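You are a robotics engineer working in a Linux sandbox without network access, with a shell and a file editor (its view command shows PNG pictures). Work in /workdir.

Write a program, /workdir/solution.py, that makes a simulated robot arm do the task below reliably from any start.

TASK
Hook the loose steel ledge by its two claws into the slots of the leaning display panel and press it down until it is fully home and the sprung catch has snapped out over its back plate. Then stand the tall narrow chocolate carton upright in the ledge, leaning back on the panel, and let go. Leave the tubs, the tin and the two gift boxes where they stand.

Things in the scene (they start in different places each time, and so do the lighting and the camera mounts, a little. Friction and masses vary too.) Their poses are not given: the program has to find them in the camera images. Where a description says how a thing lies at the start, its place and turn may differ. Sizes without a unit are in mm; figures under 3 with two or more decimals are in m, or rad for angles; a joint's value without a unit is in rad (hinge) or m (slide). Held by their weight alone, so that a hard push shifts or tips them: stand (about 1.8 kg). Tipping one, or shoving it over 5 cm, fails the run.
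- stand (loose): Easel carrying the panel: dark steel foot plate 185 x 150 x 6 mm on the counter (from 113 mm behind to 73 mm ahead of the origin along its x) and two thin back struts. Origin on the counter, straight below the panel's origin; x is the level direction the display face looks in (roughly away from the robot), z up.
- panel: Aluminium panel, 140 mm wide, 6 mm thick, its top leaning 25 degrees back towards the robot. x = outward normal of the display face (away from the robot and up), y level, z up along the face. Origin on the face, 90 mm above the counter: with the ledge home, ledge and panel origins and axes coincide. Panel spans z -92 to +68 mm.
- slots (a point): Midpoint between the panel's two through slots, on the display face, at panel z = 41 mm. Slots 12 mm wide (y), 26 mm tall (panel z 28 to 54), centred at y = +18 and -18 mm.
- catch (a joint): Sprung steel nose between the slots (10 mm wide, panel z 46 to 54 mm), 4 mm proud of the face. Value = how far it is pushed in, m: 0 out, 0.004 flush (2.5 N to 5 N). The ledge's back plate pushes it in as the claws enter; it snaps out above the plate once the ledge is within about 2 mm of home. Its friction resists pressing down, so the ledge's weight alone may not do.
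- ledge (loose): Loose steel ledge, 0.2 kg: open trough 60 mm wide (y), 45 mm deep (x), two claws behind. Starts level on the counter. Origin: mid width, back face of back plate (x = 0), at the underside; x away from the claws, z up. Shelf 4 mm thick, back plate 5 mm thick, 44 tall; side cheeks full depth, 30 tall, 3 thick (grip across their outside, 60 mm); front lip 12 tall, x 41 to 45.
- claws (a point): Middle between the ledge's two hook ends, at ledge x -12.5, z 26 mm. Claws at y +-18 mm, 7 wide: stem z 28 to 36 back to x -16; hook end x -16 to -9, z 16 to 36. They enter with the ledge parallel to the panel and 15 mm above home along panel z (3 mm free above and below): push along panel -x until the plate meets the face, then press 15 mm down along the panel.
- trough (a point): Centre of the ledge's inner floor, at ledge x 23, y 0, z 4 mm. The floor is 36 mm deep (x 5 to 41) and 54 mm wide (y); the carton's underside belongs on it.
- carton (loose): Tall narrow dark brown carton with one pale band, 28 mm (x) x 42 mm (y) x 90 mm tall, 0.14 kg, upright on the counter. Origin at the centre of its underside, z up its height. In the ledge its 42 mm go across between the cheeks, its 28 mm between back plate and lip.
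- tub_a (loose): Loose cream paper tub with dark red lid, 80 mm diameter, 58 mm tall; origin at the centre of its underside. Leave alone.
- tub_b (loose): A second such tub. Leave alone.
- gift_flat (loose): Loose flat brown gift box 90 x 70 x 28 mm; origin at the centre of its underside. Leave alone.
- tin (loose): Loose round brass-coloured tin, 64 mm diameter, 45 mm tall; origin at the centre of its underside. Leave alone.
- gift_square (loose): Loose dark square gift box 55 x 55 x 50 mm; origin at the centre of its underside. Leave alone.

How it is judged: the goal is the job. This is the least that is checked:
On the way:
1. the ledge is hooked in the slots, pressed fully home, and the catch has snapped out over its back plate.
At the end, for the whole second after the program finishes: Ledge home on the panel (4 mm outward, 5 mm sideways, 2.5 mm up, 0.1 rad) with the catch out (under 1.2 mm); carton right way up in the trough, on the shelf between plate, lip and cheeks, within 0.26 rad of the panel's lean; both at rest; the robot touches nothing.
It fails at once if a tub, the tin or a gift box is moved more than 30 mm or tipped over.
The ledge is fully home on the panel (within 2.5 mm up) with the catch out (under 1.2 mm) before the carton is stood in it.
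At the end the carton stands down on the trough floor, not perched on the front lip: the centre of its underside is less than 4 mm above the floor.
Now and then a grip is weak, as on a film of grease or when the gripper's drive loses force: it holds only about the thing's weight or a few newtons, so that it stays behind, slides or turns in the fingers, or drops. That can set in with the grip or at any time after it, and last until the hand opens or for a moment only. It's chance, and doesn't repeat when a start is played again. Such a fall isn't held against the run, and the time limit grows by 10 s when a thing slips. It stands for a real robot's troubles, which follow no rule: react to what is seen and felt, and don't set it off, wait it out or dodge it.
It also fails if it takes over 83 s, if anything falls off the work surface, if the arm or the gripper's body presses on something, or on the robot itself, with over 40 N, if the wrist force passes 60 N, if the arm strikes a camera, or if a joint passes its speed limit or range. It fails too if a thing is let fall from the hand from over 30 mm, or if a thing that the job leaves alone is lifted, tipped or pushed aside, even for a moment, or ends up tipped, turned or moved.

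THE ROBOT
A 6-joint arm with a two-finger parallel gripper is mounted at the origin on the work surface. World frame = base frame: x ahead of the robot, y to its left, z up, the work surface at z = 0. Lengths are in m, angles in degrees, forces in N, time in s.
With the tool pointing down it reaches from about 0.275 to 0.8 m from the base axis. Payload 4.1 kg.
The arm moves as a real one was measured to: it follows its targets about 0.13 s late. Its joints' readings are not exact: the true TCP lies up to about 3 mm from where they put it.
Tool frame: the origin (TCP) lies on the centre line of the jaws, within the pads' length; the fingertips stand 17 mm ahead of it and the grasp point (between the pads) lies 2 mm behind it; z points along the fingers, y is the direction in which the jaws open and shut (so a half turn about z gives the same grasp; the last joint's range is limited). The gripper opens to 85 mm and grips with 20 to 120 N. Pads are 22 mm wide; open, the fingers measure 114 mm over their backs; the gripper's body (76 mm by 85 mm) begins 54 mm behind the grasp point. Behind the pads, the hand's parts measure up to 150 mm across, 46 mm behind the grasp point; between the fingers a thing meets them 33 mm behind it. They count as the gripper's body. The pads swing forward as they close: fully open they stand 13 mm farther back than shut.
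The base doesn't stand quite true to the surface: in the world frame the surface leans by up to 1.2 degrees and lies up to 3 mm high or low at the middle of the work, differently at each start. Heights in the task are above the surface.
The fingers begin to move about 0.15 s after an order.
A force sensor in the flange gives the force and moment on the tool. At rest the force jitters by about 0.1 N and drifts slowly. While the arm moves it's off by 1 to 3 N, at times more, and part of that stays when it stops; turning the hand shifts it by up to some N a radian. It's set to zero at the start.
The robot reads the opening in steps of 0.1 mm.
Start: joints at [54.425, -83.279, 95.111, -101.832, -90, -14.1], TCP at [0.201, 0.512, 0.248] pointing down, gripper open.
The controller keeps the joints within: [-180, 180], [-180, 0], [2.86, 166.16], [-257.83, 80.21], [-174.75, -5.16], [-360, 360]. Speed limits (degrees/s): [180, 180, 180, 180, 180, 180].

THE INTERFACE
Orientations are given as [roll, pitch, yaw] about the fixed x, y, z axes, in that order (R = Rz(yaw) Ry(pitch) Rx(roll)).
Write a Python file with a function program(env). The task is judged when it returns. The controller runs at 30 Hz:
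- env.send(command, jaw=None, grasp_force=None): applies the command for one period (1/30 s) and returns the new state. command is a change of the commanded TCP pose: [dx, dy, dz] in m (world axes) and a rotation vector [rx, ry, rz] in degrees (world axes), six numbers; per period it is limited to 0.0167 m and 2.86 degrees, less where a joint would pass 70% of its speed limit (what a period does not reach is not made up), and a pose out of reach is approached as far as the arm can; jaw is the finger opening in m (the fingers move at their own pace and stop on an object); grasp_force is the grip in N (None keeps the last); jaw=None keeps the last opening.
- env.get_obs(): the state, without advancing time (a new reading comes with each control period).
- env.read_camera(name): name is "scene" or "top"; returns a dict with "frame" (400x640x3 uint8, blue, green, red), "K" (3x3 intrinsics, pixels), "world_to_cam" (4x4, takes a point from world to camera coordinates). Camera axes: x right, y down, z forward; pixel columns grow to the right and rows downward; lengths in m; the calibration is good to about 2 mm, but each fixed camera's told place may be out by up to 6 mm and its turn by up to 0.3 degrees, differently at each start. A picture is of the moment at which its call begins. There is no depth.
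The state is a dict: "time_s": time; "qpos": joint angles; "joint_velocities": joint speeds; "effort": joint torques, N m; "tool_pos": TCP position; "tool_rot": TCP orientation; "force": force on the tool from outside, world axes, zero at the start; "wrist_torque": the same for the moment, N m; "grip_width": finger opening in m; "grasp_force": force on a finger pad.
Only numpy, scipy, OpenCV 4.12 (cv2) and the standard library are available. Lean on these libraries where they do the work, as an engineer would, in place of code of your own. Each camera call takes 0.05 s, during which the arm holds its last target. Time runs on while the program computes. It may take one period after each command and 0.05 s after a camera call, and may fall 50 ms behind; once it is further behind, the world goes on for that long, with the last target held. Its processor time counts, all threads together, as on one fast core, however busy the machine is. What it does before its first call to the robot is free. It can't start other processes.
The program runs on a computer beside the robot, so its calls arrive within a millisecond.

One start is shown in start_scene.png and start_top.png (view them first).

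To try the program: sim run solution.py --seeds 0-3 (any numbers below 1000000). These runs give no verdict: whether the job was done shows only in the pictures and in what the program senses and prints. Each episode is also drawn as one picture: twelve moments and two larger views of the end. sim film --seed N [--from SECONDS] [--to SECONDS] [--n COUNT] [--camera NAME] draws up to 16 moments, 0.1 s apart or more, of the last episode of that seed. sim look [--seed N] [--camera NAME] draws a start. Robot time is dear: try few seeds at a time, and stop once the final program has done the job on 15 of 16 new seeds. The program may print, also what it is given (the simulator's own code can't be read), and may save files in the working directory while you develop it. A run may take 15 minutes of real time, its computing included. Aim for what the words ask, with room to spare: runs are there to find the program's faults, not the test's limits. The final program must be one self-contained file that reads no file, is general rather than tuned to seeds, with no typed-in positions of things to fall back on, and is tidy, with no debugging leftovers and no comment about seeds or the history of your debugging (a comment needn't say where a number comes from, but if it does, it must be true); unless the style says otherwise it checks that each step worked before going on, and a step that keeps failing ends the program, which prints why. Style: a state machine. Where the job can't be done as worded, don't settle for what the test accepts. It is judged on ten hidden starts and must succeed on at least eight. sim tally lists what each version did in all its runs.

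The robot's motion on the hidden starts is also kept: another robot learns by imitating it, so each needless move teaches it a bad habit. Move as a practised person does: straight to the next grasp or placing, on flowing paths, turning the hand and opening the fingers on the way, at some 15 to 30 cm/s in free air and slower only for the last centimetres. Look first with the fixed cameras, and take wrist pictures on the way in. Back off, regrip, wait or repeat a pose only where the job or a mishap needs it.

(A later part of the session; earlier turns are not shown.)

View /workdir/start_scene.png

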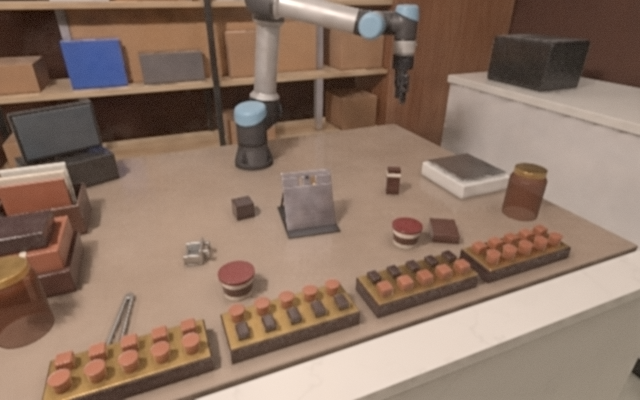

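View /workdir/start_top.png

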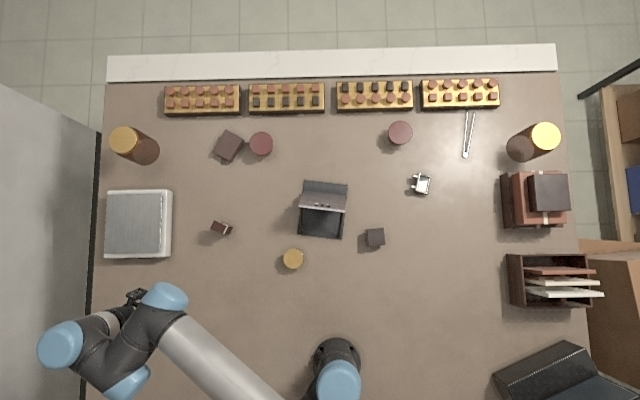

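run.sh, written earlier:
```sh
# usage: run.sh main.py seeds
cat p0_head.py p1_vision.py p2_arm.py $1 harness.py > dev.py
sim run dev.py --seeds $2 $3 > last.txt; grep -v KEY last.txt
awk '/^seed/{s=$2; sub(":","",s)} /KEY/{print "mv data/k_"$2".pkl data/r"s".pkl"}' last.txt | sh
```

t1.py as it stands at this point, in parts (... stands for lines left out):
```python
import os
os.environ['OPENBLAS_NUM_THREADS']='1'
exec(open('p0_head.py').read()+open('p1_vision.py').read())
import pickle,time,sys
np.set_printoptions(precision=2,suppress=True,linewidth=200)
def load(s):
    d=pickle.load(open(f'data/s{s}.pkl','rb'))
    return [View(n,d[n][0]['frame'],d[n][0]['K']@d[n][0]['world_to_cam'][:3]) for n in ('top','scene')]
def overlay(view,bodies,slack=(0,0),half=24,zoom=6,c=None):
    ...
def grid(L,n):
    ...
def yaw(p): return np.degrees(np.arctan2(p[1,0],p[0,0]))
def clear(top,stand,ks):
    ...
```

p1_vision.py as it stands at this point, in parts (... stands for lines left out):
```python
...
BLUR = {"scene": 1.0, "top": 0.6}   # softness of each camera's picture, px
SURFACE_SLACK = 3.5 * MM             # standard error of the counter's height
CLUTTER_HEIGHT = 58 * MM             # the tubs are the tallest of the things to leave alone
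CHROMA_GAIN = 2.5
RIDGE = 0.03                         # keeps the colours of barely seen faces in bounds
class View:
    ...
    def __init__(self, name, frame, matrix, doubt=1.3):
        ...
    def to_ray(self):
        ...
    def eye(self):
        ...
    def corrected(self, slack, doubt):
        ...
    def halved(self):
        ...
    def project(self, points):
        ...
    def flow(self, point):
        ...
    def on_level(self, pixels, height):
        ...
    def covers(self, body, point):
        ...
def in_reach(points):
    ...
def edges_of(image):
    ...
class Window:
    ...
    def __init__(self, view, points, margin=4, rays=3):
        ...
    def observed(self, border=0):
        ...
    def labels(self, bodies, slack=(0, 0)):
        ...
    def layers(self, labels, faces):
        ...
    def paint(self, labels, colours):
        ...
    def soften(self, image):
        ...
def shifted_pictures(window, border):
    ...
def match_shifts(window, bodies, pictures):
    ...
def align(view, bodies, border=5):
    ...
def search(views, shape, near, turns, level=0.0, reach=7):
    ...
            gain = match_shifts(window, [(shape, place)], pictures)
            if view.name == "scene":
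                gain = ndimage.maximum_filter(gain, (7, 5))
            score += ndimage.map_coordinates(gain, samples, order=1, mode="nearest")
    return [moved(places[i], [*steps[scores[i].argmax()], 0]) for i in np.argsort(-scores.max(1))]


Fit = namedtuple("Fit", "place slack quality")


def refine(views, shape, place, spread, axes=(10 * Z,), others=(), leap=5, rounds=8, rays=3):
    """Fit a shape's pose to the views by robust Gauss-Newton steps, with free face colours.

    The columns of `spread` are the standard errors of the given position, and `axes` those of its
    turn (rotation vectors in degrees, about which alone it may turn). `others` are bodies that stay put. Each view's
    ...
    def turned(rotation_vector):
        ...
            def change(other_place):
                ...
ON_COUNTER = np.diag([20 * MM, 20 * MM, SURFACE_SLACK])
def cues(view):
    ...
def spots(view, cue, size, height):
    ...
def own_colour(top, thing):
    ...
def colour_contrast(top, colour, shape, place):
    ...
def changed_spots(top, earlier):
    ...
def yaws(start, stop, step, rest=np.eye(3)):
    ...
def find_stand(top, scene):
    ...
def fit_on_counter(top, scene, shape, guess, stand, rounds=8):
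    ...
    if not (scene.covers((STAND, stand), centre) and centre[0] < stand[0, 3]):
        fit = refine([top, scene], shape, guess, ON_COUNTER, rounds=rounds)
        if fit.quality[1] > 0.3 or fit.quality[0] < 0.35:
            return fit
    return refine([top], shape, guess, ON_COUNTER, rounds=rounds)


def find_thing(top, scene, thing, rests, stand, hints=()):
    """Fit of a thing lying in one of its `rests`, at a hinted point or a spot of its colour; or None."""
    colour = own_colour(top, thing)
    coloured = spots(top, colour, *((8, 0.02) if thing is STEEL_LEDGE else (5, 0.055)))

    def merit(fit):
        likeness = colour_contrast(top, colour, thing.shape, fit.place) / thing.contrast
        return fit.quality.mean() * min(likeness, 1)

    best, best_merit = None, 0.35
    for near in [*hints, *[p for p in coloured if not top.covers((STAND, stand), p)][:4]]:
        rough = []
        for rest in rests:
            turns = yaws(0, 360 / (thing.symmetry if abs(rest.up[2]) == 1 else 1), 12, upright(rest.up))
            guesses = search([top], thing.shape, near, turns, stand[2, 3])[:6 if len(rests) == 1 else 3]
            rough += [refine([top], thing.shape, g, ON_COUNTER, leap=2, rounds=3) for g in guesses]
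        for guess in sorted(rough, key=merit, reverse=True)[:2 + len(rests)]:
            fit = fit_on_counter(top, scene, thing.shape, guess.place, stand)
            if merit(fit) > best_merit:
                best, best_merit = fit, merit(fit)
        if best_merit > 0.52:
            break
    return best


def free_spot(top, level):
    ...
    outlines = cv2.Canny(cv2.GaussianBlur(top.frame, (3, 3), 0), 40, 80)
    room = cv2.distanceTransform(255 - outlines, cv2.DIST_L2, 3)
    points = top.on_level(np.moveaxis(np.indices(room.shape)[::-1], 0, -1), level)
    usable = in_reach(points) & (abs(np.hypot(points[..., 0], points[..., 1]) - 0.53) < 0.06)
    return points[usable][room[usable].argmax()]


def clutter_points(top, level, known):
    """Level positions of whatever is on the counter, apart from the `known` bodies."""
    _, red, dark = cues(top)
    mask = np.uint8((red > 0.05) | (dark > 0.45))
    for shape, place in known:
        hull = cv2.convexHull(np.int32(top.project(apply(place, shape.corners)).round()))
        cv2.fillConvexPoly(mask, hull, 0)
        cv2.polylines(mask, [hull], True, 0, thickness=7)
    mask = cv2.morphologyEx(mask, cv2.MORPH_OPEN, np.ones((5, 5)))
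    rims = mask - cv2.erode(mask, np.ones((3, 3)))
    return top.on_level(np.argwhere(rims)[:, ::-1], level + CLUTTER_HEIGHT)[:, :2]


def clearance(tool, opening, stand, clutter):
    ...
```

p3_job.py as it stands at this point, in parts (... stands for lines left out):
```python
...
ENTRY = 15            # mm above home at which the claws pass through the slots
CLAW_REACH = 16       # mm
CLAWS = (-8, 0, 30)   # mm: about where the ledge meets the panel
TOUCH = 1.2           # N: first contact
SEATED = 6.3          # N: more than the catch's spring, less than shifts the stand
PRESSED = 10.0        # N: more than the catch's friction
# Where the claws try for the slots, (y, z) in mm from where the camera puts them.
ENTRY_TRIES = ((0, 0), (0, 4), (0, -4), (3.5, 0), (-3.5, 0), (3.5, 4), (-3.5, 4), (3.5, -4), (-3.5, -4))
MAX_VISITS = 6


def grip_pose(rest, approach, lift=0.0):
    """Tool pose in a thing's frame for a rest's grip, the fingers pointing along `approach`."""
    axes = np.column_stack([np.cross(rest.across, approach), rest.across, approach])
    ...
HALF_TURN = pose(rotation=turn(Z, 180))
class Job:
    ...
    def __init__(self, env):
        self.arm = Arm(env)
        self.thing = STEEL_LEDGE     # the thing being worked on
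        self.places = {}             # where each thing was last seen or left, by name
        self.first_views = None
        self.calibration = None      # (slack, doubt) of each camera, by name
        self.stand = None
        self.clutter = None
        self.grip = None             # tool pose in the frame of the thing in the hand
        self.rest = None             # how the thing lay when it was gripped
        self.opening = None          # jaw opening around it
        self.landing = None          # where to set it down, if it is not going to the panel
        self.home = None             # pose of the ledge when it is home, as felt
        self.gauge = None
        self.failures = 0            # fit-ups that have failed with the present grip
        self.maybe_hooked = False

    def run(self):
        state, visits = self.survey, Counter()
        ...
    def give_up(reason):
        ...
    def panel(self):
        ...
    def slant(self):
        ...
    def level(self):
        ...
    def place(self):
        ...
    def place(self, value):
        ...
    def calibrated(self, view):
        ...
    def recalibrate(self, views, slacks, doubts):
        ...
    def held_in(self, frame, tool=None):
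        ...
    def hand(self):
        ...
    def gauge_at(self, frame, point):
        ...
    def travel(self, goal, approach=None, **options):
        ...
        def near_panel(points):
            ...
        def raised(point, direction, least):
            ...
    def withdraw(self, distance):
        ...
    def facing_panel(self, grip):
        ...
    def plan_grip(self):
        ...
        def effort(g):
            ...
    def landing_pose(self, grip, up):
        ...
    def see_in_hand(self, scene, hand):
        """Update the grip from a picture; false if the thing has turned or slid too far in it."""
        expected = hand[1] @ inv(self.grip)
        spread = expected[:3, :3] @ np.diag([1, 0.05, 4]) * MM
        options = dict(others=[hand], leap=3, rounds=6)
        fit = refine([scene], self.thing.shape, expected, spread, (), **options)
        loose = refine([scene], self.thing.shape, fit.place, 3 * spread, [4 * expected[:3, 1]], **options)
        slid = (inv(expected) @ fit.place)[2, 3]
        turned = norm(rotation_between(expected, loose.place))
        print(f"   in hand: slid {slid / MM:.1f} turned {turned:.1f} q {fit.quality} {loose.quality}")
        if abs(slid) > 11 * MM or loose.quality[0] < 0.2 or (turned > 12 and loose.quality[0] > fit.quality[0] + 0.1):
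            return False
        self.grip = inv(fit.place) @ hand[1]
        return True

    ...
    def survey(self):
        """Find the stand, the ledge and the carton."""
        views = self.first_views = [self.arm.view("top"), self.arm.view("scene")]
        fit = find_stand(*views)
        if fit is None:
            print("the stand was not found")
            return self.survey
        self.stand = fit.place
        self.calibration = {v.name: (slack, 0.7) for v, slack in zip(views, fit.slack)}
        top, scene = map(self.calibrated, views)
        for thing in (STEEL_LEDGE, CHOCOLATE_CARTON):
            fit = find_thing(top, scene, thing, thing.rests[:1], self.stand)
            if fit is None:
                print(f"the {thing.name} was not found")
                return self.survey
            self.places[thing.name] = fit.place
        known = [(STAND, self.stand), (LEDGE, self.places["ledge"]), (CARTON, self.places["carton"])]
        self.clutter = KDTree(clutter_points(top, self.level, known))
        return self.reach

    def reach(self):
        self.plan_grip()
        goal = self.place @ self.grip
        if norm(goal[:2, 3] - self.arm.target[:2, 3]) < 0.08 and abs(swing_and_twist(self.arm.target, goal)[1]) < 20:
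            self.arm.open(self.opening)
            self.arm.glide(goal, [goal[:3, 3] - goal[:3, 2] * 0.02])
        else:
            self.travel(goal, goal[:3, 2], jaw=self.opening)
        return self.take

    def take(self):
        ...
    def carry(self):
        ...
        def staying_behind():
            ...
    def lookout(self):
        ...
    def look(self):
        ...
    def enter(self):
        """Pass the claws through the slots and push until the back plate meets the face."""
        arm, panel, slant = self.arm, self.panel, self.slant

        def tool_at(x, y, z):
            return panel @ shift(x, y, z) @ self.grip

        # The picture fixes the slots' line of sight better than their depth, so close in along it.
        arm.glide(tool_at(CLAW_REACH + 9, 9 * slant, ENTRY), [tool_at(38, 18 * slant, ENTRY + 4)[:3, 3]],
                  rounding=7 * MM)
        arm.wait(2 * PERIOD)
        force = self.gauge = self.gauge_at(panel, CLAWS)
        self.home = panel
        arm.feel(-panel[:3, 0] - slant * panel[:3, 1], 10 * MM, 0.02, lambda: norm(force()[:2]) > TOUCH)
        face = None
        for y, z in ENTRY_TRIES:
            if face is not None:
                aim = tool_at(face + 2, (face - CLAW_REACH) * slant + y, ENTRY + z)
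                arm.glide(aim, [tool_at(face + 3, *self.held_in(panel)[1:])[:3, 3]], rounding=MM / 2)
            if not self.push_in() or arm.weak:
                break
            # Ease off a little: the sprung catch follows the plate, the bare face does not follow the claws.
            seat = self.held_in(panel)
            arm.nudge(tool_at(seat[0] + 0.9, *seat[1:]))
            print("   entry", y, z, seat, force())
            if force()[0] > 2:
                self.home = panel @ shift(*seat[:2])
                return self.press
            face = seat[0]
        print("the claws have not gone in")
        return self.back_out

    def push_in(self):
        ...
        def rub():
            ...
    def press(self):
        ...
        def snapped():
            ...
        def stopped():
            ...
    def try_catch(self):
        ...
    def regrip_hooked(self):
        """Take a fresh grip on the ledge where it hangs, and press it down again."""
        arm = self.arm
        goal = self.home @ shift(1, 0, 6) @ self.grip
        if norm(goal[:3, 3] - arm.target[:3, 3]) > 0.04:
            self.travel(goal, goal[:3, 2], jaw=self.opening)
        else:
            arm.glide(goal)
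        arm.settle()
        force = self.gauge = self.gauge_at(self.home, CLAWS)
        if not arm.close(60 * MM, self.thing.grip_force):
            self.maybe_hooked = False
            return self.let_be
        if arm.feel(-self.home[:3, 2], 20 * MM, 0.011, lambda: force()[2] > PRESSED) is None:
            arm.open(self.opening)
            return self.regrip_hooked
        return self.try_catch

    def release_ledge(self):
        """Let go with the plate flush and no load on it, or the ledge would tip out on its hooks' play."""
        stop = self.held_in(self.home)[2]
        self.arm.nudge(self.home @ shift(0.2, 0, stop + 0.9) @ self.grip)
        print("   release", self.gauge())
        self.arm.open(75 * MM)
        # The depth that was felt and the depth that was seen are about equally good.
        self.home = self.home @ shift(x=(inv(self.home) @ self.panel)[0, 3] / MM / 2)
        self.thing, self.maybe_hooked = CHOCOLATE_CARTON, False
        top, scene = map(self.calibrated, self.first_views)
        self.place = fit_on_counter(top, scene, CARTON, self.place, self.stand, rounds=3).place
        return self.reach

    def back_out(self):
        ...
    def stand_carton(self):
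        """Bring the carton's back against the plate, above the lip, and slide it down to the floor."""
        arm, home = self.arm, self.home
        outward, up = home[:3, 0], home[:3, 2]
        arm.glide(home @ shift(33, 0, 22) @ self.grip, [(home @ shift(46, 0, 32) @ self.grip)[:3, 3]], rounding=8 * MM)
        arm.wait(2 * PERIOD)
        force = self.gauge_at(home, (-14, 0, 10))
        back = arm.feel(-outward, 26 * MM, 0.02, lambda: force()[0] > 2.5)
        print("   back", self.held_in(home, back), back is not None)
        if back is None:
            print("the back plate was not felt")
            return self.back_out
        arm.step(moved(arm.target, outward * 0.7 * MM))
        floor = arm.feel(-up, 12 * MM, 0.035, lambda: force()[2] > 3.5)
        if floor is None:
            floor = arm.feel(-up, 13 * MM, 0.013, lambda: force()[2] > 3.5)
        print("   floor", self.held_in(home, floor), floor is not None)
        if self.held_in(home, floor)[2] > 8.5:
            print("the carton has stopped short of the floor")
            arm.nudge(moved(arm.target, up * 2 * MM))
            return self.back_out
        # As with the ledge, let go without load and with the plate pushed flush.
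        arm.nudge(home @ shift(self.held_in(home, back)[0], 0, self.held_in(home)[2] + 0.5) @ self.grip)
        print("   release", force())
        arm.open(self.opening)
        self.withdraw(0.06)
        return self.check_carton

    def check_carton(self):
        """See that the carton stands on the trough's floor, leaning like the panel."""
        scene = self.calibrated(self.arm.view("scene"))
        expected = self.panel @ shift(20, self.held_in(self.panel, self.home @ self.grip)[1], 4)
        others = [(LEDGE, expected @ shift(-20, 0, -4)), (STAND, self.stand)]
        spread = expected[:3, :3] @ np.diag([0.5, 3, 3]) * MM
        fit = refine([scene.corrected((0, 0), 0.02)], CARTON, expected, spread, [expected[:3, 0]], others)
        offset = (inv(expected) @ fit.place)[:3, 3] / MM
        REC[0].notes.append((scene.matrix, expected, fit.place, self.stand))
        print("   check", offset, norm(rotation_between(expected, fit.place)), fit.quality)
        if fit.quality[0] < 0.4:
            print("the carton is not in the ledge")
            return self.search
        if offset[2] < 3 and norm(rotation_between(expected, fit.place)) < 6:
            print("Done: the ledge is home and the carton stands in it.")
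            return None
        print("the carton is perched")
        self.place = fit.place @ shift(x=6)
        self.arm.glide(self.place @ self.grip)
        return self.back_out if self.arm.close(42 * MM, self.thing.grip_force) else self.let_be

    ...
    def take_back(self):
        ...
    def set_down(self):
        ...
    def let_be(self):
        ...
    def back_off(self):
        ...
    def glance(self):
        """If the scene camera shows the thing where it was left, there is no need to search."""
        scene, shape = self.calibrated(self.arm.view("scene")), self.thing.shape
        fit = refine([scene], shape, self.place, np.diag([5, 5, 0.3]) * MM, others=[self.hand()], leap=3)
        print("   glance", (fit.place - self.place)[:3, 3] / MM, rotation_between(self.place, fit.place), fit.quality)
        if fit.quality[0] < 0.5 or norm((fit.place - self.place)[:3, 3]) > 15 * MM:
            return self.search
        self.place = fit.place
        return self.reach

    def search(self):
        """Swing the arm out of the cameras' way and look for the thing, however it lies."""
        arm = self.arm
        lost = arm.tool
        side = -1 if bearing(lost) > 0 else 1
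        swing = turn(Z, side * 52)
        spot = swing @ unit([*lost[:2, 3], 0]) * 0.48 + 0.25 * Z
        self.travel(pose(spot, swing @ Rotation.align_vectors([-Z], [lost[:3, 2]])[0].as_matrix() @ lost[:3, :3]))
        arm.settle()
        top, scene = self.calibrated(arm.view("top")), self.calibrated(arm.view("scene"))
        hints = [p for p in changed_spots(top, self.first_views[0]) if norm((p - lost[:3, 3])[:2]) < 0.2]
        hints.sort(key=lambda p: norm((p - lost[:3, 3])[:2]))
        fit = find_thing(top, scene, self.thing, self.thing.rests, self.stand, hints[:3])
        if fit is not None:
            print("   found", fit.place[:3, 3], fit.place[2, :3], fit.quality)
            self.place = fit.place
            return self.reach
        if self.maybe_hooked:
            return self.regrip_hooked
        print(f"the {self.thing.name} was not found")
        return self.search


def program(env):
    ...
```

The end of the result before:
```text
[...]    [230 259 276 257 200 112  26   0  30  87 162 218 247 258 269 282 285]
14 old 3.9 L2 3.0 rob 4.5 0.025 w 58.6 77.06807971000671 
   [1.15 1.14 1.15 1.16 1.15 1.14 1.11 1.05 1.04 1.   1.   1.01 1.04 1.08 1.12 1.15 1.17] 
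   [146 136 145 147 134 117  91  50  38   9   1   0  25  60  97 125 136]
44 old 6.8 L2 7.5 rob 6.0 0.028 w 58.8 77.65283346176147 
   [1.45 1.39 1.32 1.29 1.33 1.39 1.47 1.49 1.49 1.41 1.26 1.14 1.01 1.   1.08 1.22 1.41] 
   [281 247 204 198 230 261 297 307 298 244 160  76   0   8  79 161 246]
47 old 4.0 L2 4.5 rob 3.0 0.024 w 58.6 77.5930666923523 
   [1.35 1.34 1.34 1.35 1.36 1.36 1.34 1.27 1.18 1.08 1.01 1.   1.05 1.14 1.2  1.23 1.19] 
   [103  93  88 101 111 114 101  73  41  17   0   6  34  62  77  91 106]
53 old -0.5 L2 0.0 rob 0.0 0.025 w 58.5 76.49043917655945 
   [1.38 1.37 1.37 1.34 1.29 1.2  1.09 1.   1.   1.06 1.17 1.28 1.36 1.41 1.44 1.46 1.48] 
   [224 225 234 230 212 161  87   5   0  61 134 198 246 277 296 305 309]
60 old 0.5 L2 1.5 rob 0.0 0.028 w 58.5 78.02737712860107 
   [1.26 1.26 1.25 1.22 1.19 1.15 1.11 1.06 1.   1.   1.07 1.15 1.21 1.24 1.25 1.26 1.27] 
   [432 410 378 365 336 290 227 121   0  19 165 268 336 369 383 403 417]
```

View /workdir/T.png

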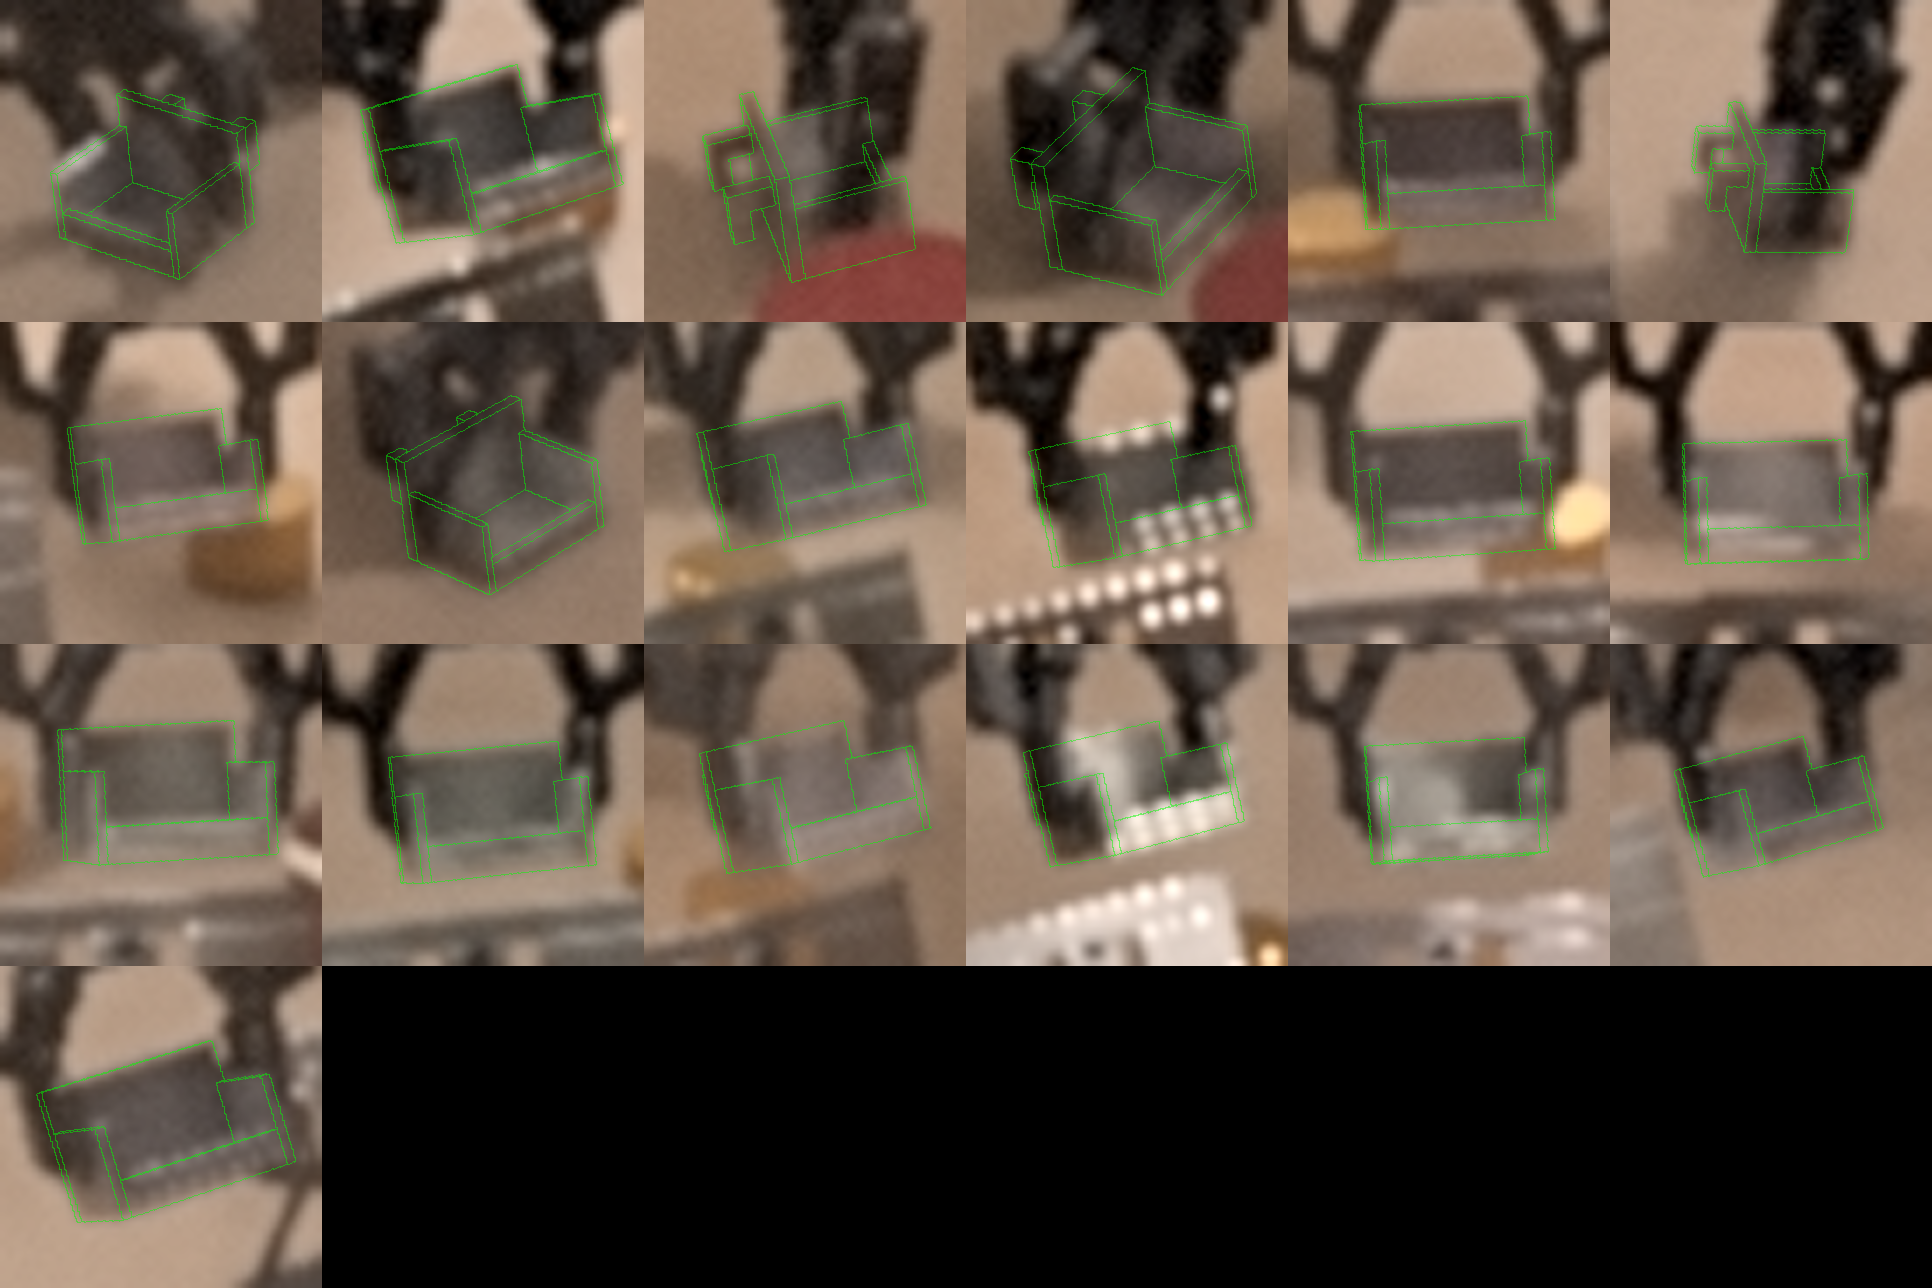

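```bash
cd /workdir; cat > ed.py <<'E'
def sub(f,a,b):
    s=open(f).read(); assert s.count(a)==1,(f,s.count(a),a); open(f,'w').write(s.replace(a,b))
E
cat > e1.py <<'E'
from ed import sub
V='p1_vision.py';J='p3_job.py'
sub(V,'''Fit = namedtuple("Fit", "place slack quality")
''','''def best_height(view, shape, place, others):
    """`place`, slid along its own z to where the shape and the other bodies explain the view best."""
    places = [place @ shift(z=z) for z in np.arange(-15, 15.1, 1.5)]
    window = Window(view, np.vstack([apply(p, shape.corners) for p in places]), margin=3)
    picture = window.observed().reshape(-1, 3)

    def misfit(trial):
        labels, first = window.labels([(shape, trial), *others])
        layers = window.layers(labels, first[-1]).reshape(len(picture), -1)
        colours = np.linalg.solve(layers.T @ layers + RIDGE * np.eye(layers.shape[1]), layers.T @ picture)
        return norm(picture - layers @ colours)

    return min(places, key=misfit)


Fit = namedtuple("Fit", "place slack quality")
''')
sub(V,'''def find_thing(top, scene, thing, rests, stand, hints=()):
    """Fit of a thing lying in one of its `rests`, at a hinted point or a spot of its colour; or None."""
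    colour = own_colour(top, thing)
''','''def find_thing(top, scene, thing, rests, stand, hints=(), free=True):
    """Fit of a thing lying in one of its `rests`, at a hinted point or a spot of its colour; or None.

    `free` marks the pixels of the top view in which the thing may be.
    """
    colour = own_colour(top, thing) * free
''')
sub(V,'''def clutter_points(top, level, known):
    """Level positions of whatever is on the counter, apart from the `known` bodies."""
''','''def clutter_mask(top, known):
    """Pixels of whatever is on the counter, apart from the `known` bodies."""
''')
sub(V,'''    mask = cv2.morphologyEx(mask, cv2.MORPH_OPEN, np.ones((5, 5)))
    rims =''','''    return cv2.morphologyEx(mask, cv2.MORPH_OPEN, np.ones((5, 5)))


def clutter_points(top, level, mask):
    """Level positions of the clutter's rims."""
    rims =''')
sub(J,'''        self.clutter = KDTree(clutter_points(top, self.level, known))
''','''        mask = clutter_mask(top, known)
        self.free, self.clutter = mask == 0, KDTree(clutter_points(top, self.level, mask))
''')
sub(J,'''        self.clutter = None
''','''        self.clutter = None          # outlines of the things to leave alone
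        self.free = None             # pixels of the top view that show none of them
''')
sub(J,'''        options = dict(others=[hand], leap=3, rounds=6)
        fit = refine([scene], self.thing.shape, expected, spread, (), **options)
''','''        options = dict(others=[hand], leap=0, rounds=5)
        guess = best_height(scene, self.thing.shape, expected, [hand])
        fit = refine([scene], self.thing.shape, guess, spread, (), **options)
''')
sub(J,'np.diag([1, 0.05, 4]) * MM','np.diag([1, 0.05, 2]) * MM')
sub(J,'''        scene = self.calibrated(self.arm.view("scene"))
        expected''','''        scene = self.calibrated(self.arm.view("scene")).corrected((0, 0), 0.02)
        expected''')
sub(J,'''        fit = refine([scene.corrected((0, 0), 0.02)], CARTON, expected, spread, [expected[:3, 0]], others)
''','''        guess = best_height(scene, CARTON, expected, others)
        fit = refine([scene], CARTON, guess, spread, [expected[:3, 0]], others, leap=0)
''')
sub(J,'''        self.place = fit.place @ shift(x=6)
        self.arm.glide(self.place @ self.grip)
''','''        self.arm.glide(fit.place @ shift(x=6) @ self.grip)
''')
sub(J,'''        fit = find_thing(top, scene, self.thing, self.thing.rests, self.stand, hints[:3])
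''','''        hints = [*hints[:3], apply(self.place, self.thing.shape.centre)]
        fit = find_thing(top, scene, self.thing, self.thing.rests, self.stand, hints, self.free)
''')
sub(J,'''        goal = self.place @ self.grip
        if norm(goal[:2, 3] - self.arm.target[:2, 3]) < 0.08 and abs(swing_and_twist(self.arm.target, goal)[1]) < 20:
            self.arm.open(self.opening)
            self.arm.glide(goal, [goal[:3, 3] - goal[:3, 2] * 0.02])
        else:
            self.travel(goal, goal[:3, 2], jaw=self.opening)
        return self.take
''','''        arm, goal = self.arm, self.place @ self.grip
        approach, last = goal[:3, 2], 25 * MM if self.disturbed else 0
        goal = moved(goal, -approach * last)
        if norm(goal[:2, 3] - arm.target[:2, 3]) < 0.08 and norm(rotation_between(arm.target, goal)) < 20:
            arm.open(self.opening)
            arm.glide(goal)
        else:
            self.travel(goal, approach, jaw=self.opening)
        if self.disturbed:
            usual = arm.force
            if arm.feel(approach, last, 0.04, lambda: (usual - arm.force) @ approach > SEATED) is not None:
                raise Bumped
        return self.take
''')
sub(J,'''    def reach(self):
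''','''    def reach(self):
        """Put the open fingers around the thing; by feel at the end if it has been disturbed."""
''')
sub(J,'''        self.maybe_hooked = False

    def run''','''        self.maybe_hooked = False
        self.disturbed = False       # whether the thing was found again after a mishap

    def run''')
sub(J,'''            self.place = fit.place
            return self.reach
        if self.maybe''','''            self.place, self.disturbed = fit.place, True
            return self.reach
        if self.maybe''')
sub(J,"self.thing, self.maybe_hooked = CHOCOLATE_CARTON, False","self.thing, self.maybe_hooked, self.disturbed = CHOCOLATE_CARTON, False, False")
sub(J,"ENTRY_TRIES = ((0, 0), (0, 4), (0, -4), (3.5, 0), (-3.5, 0), (3.5, 4), (-3.5, 4), (3.5, -4), (-3.5, -4))",
"ENTRY_TRIES = ((0, 0), (0, 4), (0, -4), (3.5, 0), (-3.5, 0), (0, 8.5), (0, -8.5),\n               (3.5, -4), (3.5, 4), (-3.5, 4), (-3.5, -4))")
sub(J,"tool_at(CLAW_REACH + 9, 9 * slant, ENTRY), [tool_at(38, 18 * slant","tool_at(CLAW_REACH + 11, 11 * slant, ENTRY), [tool_at(39, 19 * slant")
sub(J,"slant * panel[:3, 1], 10 * MM, 0.02","slant * panel[:3, 1], 12 * MM, 0.02")
sub(J,"home @ shift(33, 0, 22) @ self.grip","home @ shift(31, 0, 22) @ self.grip")
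sub(J,"arm.feel(-outward, 26 * MM","arm.feel(-outward, 25 * MM")
E
python3 e1.py; cat > faults.py <<'E'
FAULTS={}
E
sh run.sh p3_job.py 10,11 | grep -vE " s  (survey|reach|take|carry|look|enter|press|release_ledge|stand_carton|check_carton) |printed"
```

```text
seed 10: ran (21.91 s, 0.49 s of it while the program computed)
  peaks (forces smoothed over 0.04 s; joint_speed as a share of its limit): {'wrist_N': 15.54, 'joint_speed': 0.31}
       hand [[0.17 0.14]] [0.74] raw [[0.92 0.21]]
       in hand: slid -0.3 turned 5.5 q [0.58] [0.68]
       stand moved [-0.67 -0.46  0.11] [0.88 0.76] [-0.15 -0.09 -0.   -0.  ]
       entry 0 0 [-4.1   0.1  14.98] [ 3.69  0.07 -2.4 ]
       press 14.981757908098299 15.237402601550194 True True
       release [ 0.05 -0.05  0.09]
       in hand: slid -1.2 turned 10.4 q [0.82] [0.8]
       back [17.48 -0.03 22.04] True
       floor [18.03 -0.03  4.57] True
       release [ 2.08 -0.01  0.53]
       check [0.01 2.33 0.64] 0.41100247693464603 [0.73]
    Done: the ledge is home and the carton stands in it.
seed 11: ran (21.77 s, 0.49 s of it while the program computed)
  peaks (forces smoothed over 0.04 s; joint_speed as a share of its limit): {'wrist_N': 19.7, 'joint_speed': 0.38}
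       hand [[-2.17 -0.86]] [0.71] raw [[-2.53  0.05]]
       in hand: slid -4.7 turned 5.7 q [0.48] [0.57]
       stand moved [ 3.22  4.86 -1.29] [0.84 0.69] [1.43 0.84 0.   0.  ]
       entry 0 0 [-0.4   0.08 14.91] [ 3.97  0.17 -1.46]
       press 14.914698914073602 15.66328060949777 True True
       release [ 0.53 -0.1   0.99]
       in hand: slid 1.4 turned 2.0 q [0.86] [0.85]
       back [ 8.13 -0.04 22.01] True
       floor [ 8.59 -0.07  5.36] True
       release [ 1.89 -0.06  0.19]
       check [-0.01 -3.28 -0.33] 1.3309010028999364 [0.77]
    Done: the ledge is home and the carton stands in it.
seed 10 drawn, picture: /workdir/pics/film_104_10.png
seed 11 drawn, picture: /workdir/pics/film_104_11.png
2 run
```

```bash
cd /workdir; python3 - <<'E'
from ed import sub
sub('p3_job.py',"arm.feel(-outward, 25 * MM","arm.feel(-outward, 29 * MM")
E
cat > faults.py <<'E'
FAULTS={1:("carry (ledge)",0,3,30),8:("carry (ledge)",1.0,6,0.3,1),9:("carry (carton)",0.9,6,0.3,1),12:("press (ledge)",0.0,2.2,30),14:("stand_carton",1.2,3,30)}
E
sh run.sh p3_job.py 1,8,9,12,14 | grep -vE "printed|hand \[|stand moved"
```

```text
seed 1: ran (23.79 s, 0.68 s of it while the program computed)
  peaks (forces smoothed over 0.04 s; joint_speed as a share of its limit): {'wrist_N': 14.65, 'joint_speed': 0.34}
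      0.0 s  survey (ledge)
      0.1 s  reach (ledge)
      4.7 s  take (ledge)
      5.1 s  carry (ledge)
       !! fault ('carry (ledge)', 0, 3, 30) 5.1083 [ 0.6  -0.33  0.02]
    the grip has gone weak
      5.8 s  take (ledge)
      6.2 s  carry (ledge)
      8.4 s  look (ledge)
       in hand: slid 2.8 turned 4.5 q [0.54] [0.54]
      8.6 s  enter (ledge)
       entry 0 0 [ 0.46  0.61 14.9 ] [ 3.97 -0.31 -1.66]
     11.9 s  press (ledge)
       press 14.857467250065666 14.813764279857045 True True
     12.9 s  release_ledge (ledge)
       release [ 1.75 -1.06 -1.12]
     13.3 s  reach (carton)
     15.9 s  take (carton)
     16.3 s  carry (carton)
     18.7 s  look (carton)
       in hand: slid -1.4 turned 1.0 q [0.49] [0.53]
     18.8 s  stand_carton (carton)
       back [25.54  0.12 22.04] True
       floor [26.16  0.13  4.6 ] True
       release [ 2.44  0.28 -0.87]
     22.4 s  check_carton (carton)
       check [0.05 3.24 0.25] 0.4741517723561269 [0.76]
    Done: the ledge is home and the carton stands in it.
seed 8: stopped at 10.62 s: the force at the wrist passed 60 N (10.62 s, 0.9 s of it while the program computed)
  peaks (forces smoothed over 0.04 s; joint_speed as a share of its limit): {'wrist_N': 84.34, 'joint_speed': 0.25}
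      0.0 s  survey (ledge)
      0.1 s  reach (ledge)
      2.7 s  take (ledge)
      3.1 s  carry (ledge)
       !! fault ('carry (ledge)', 1.0, 6, 0.3, 1) 4.1417 [0.55 0.23 0.18]
    the ledge has slipped out of the fingers
      4.7 s  let_be (ledge)
      5.4 s  glance (ledge)
       glance [-7.8   4.95  0.07] [ 0.    0.   -0.75] [0.16]
      5.4 s  search (ledge)
       found [0.58 0.08 0.04] [-0.33  0.   -0.94] [0.74]
      7.9 s  reach (ledge)
seed 9: ran (46.14 s, 0.81 s of it while the program computed)
  peaks (forces smoothed over 0.04 s; joint_speed as a share of its limit): {'wrist_N': 29.29, 'joint_speed': 0.7}
      0.0 s  survey (ledge)
      0.1 s  reach (ledge)
      2.6 s  take (ledge)
      3.0 s  carry (ledge)
      5.4 s  look (ledge)
       in hand: slid -6.4 turned 3.0 q [0.28] [0.3]
      5.6 s  enter (ledge)
       entry 0 0 [-8.11  0.62 14.99] [ 4.13  0.4  -0.56]
      9.2 s  press (ledge)
       press 15.007474860303603 17.52085099846357 True True
     10.4 s  release_ledge (ledge)
       release [ 0.86 -0.07 -0.52]
     10.9 s  reach (carton)
     13.6 s  take (carton)
     14.0 s  carry (carton)
       !! fault ('carry (carton)', 0.9, 6, 0.3, 1) 14.9 [ 0.43 -0.3   0.19]
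    the carton has slipped out of the fingers
     15.5 s  let_be (carton)
     16.2 s  glance (carton)
       glance [-2.27  4.48  0.01] [  0.     0.   -15.49] [0.05]
     16.2 s  search (carton)
       found [ 0.45 -0.16  0.02] [1. 0. 0.] [0.86 0.81]
     18.5 s  reach (carton)
     21.9 s  take (carton)
     22.3 s  carry (carton)
     25.6 s  set_down (carton)
     27.9 s  glance (carton)
       glance [ 0.14 -0.6  -0.02] [-0.   -0.   -1.95] [0.83]
     27.9 s  reach (carton)
     30.2 s  take (carton)
     30.6 s  carry (carton)
     32.7 s  set_down (carton)
     35.5 s  glance (carton)
       glance [ 5.12  5.29 -0.02] [0.   0.   3.88] [0.89]
     35.5 s  reach (carton)
     37.6 s  take (carton)
     38.0 s  carry (carton)
     40.2 s  look (carton)
       in hand: slid 2.9 turned 0.9 q [0.73] [0.72]
     40.8 s  stand_carton (carton)
       back [21.77 -0.06 22.25] True
       floor [22.45 -0.04  3.18] True
       release [ 1.16 -0.31 -0.9 ]
     44.7 s  check_carton (carton)
       check [-0.02 -0.29 -0.58] 1.3262632868456607 [0.56]
    Done: the ledge is home and the carton stands in it.
seed 12: stopped at 51.02 s: the force at the wrist passed 60 N (51.02 s, 7.03 s of it while the program computed)
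  peaks (forces smoothed over 0.04 s; joint_speed as a share of its limit): {'wrist_N': 61.47, 'joint_speed': 0.65}
      0.0 s  survey (ledge)
      0.1 s  reach (ledge)
      4.6 s  take (ledge)
      5.0 s  carry (ledge)
      7.6 s  look (ledge)
       in hand: slid 5.3 turned 3.3 q [0.61] [0.53]
      7.8 s  enter (ledge)
       entry 0 0 [-3.7   0.2  14.94] [ 3.85  0.55 -2.44]
     11.2 s  press (ledge)
       !! fault ('press (ledge)', 0.0, 2.2, 30) 11.225 [0.71 0.1  0.13]
       press 14.88228360421693 20.774090124013107 False False
     14.4 s  back_out (ledge)
     16.4 s  look (ledge)
    the ledge needs a fresh grip
     16.5 s  take_back (ledge)
     19.1 s  set_down (ledge)
     22.0 s  glance (ledge)
       glance [-5.5   5.19  0.02] [ 0.    0.   -5.57] [0.73]
     22.0 s  reach (ledge)
     22.8 s  take (ledge)
    no firm grip
     23.7 s  let_be (ledge)
     25.0 s  glance (ledge)
       glance [-16.51  -4.43   0.1 ] [0.   0.   3.89] [0.77]
     25.0 s  search (ledge)
       found [0.41 0.28 0.  ] [0. 0. 1.] [0.64]
     27.8 s  reach (ledge)
     31.8 s  take (ledge)
    no firm grip
     32.8 s  let_be (ledge)
     34.0 s  glance (ledge)
       glance [-4.07 -2.14  0.03] [ 0.    0.   -8.18] [0.43]
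     34.0 s  search (ledge)
       found [ 0.47 -0.2   0.03] [ 0. -1.  0.] [0.53]
     36.5 s  reach (ledge)
     41.3 s  take (ledge)
    no firm grip
     42.3 s  let_be (ledge)
     43.5 s  glance (ledge)
       glance [ 1.77  3.5  -0.02] [-0.   -0.    8.98] [0.04]
     43.5 s  search (ledge)
       found [0.41 0.15 0.03] [ 0. -1.  0.] [0.53]
     46.4 s  reach (ledge)
     50.8 s  take (ledge)
seed 14: ran (68.09 s, 2.76 s of it while the program computed)
  peaks (forces smoothed over 0.04 s; joint_speed as a share of its limit): {'wrist_N': 27.81, 'joint_speed': 0.51}
      0.0 s  survey (ledge)
      0.1 s  reach (ledge)
      3.1 s  take (ledge)
      3.5 s  carry (ledge)
      5.9 s  look (ledge)
       in hand: slid 3.3 turned 1.6 q [0.44] [0.46]
      6.0 s  enter (ledge)
       side [14.92  0.16 14.88] [0.65 0.66 3.06]
       entry 0 0 [ 0.16  0.24 16.31] [ 4.4  -0.02  0.04]
      9.7 s  press (ledge)
       press 16.32015547419261 13.507934575052012 True True
     10.6 s  release_ledge (ledge)
       release [-0.03 -0.11 -0.32]
     11.0 s  reach (carton)
     13.2 s  take (carton)
     13.6 s  carry (carton)
     15.6 s  look (carton)
       in hand: slid 1.6 turned 3.6 q [0.89] [0.91]
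     15.7 s  stand_carton (carton)
       !! fault ('stand_carton', 1.2, 3, 30) 17.0167 [0.58 0.02 0.18]
       back [ 3.99 -0.   22.  ] False
    the back plate was not felt
     18.1 s  back_out (carton)
     19.0 s  look (carton)
    the carton needs a fresh grip
     19.1 s  take_back (carton)
     21.1 s  set_down (carton)
     24.2 s  glance (carton)
       glance [-15.67 -10.96   0.1 ] [ 0.    0.   14.36] [0.73]
     24.2 s  search (carton)
       found [0.69 0.38 0.02] [0. 1. 0.] [0.67]
     26.5 s  reach (carton)
    the hand has bumped into something
     30.0 s  back_off (carton)
     31.0 s  search (carton)
       found [0.69 0.38 0.02] [0. 1. 0.] [0.64]
     34.2 s  reach (carton)
    the hand has bumped into something
     37.9 s  back_off (carton)
     38.9 s  search (carton)
       found [0.69 0.38 0.02] [0. 1. 0.] [0.64]
     42.2 s  reach (carton)
    the hand has bumped into something
     46.0 s  back_off (carton)
     47.0 s  search (carton)
       found [0.69 0.38 0.02] [0. 1. 0.] [0.63]
     50.2 s  reach (carton)
    the hand has bumped into something
     54.0 s  back_off (carton)
     55.0 s  search (carton)
       found [0.69 0.38 0.02] [0. 1. 0.] [0.65]
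     58.2 s  reach (carton)
    the hand has bumped into something
     62.3 s  back_off (carton)
     63.3 s  search (carton)
       found [0.69 0.38 0.02] [0. 1. 0.] [0.63]
    Stopped: step reach (carton) keeps failing.
seed 1 drawn, picture: /workdir/pics/film_109_1.png
seed 8 drawn, picture: /workdir/pics/film_109_8.png
seed 9 drawn, picture: /workdir/pics/film_109_9.png
seed 12 drawn, picture: /workdir/pics/film_109_12.png
seed 14 drawn, picture: /workdir/pics/film_109_14.png
5 run
```

View /workdir/pics/film_109_8.png

View /workdir/pics/film_109_12.png

View /workdir/pics/film_109_14.png

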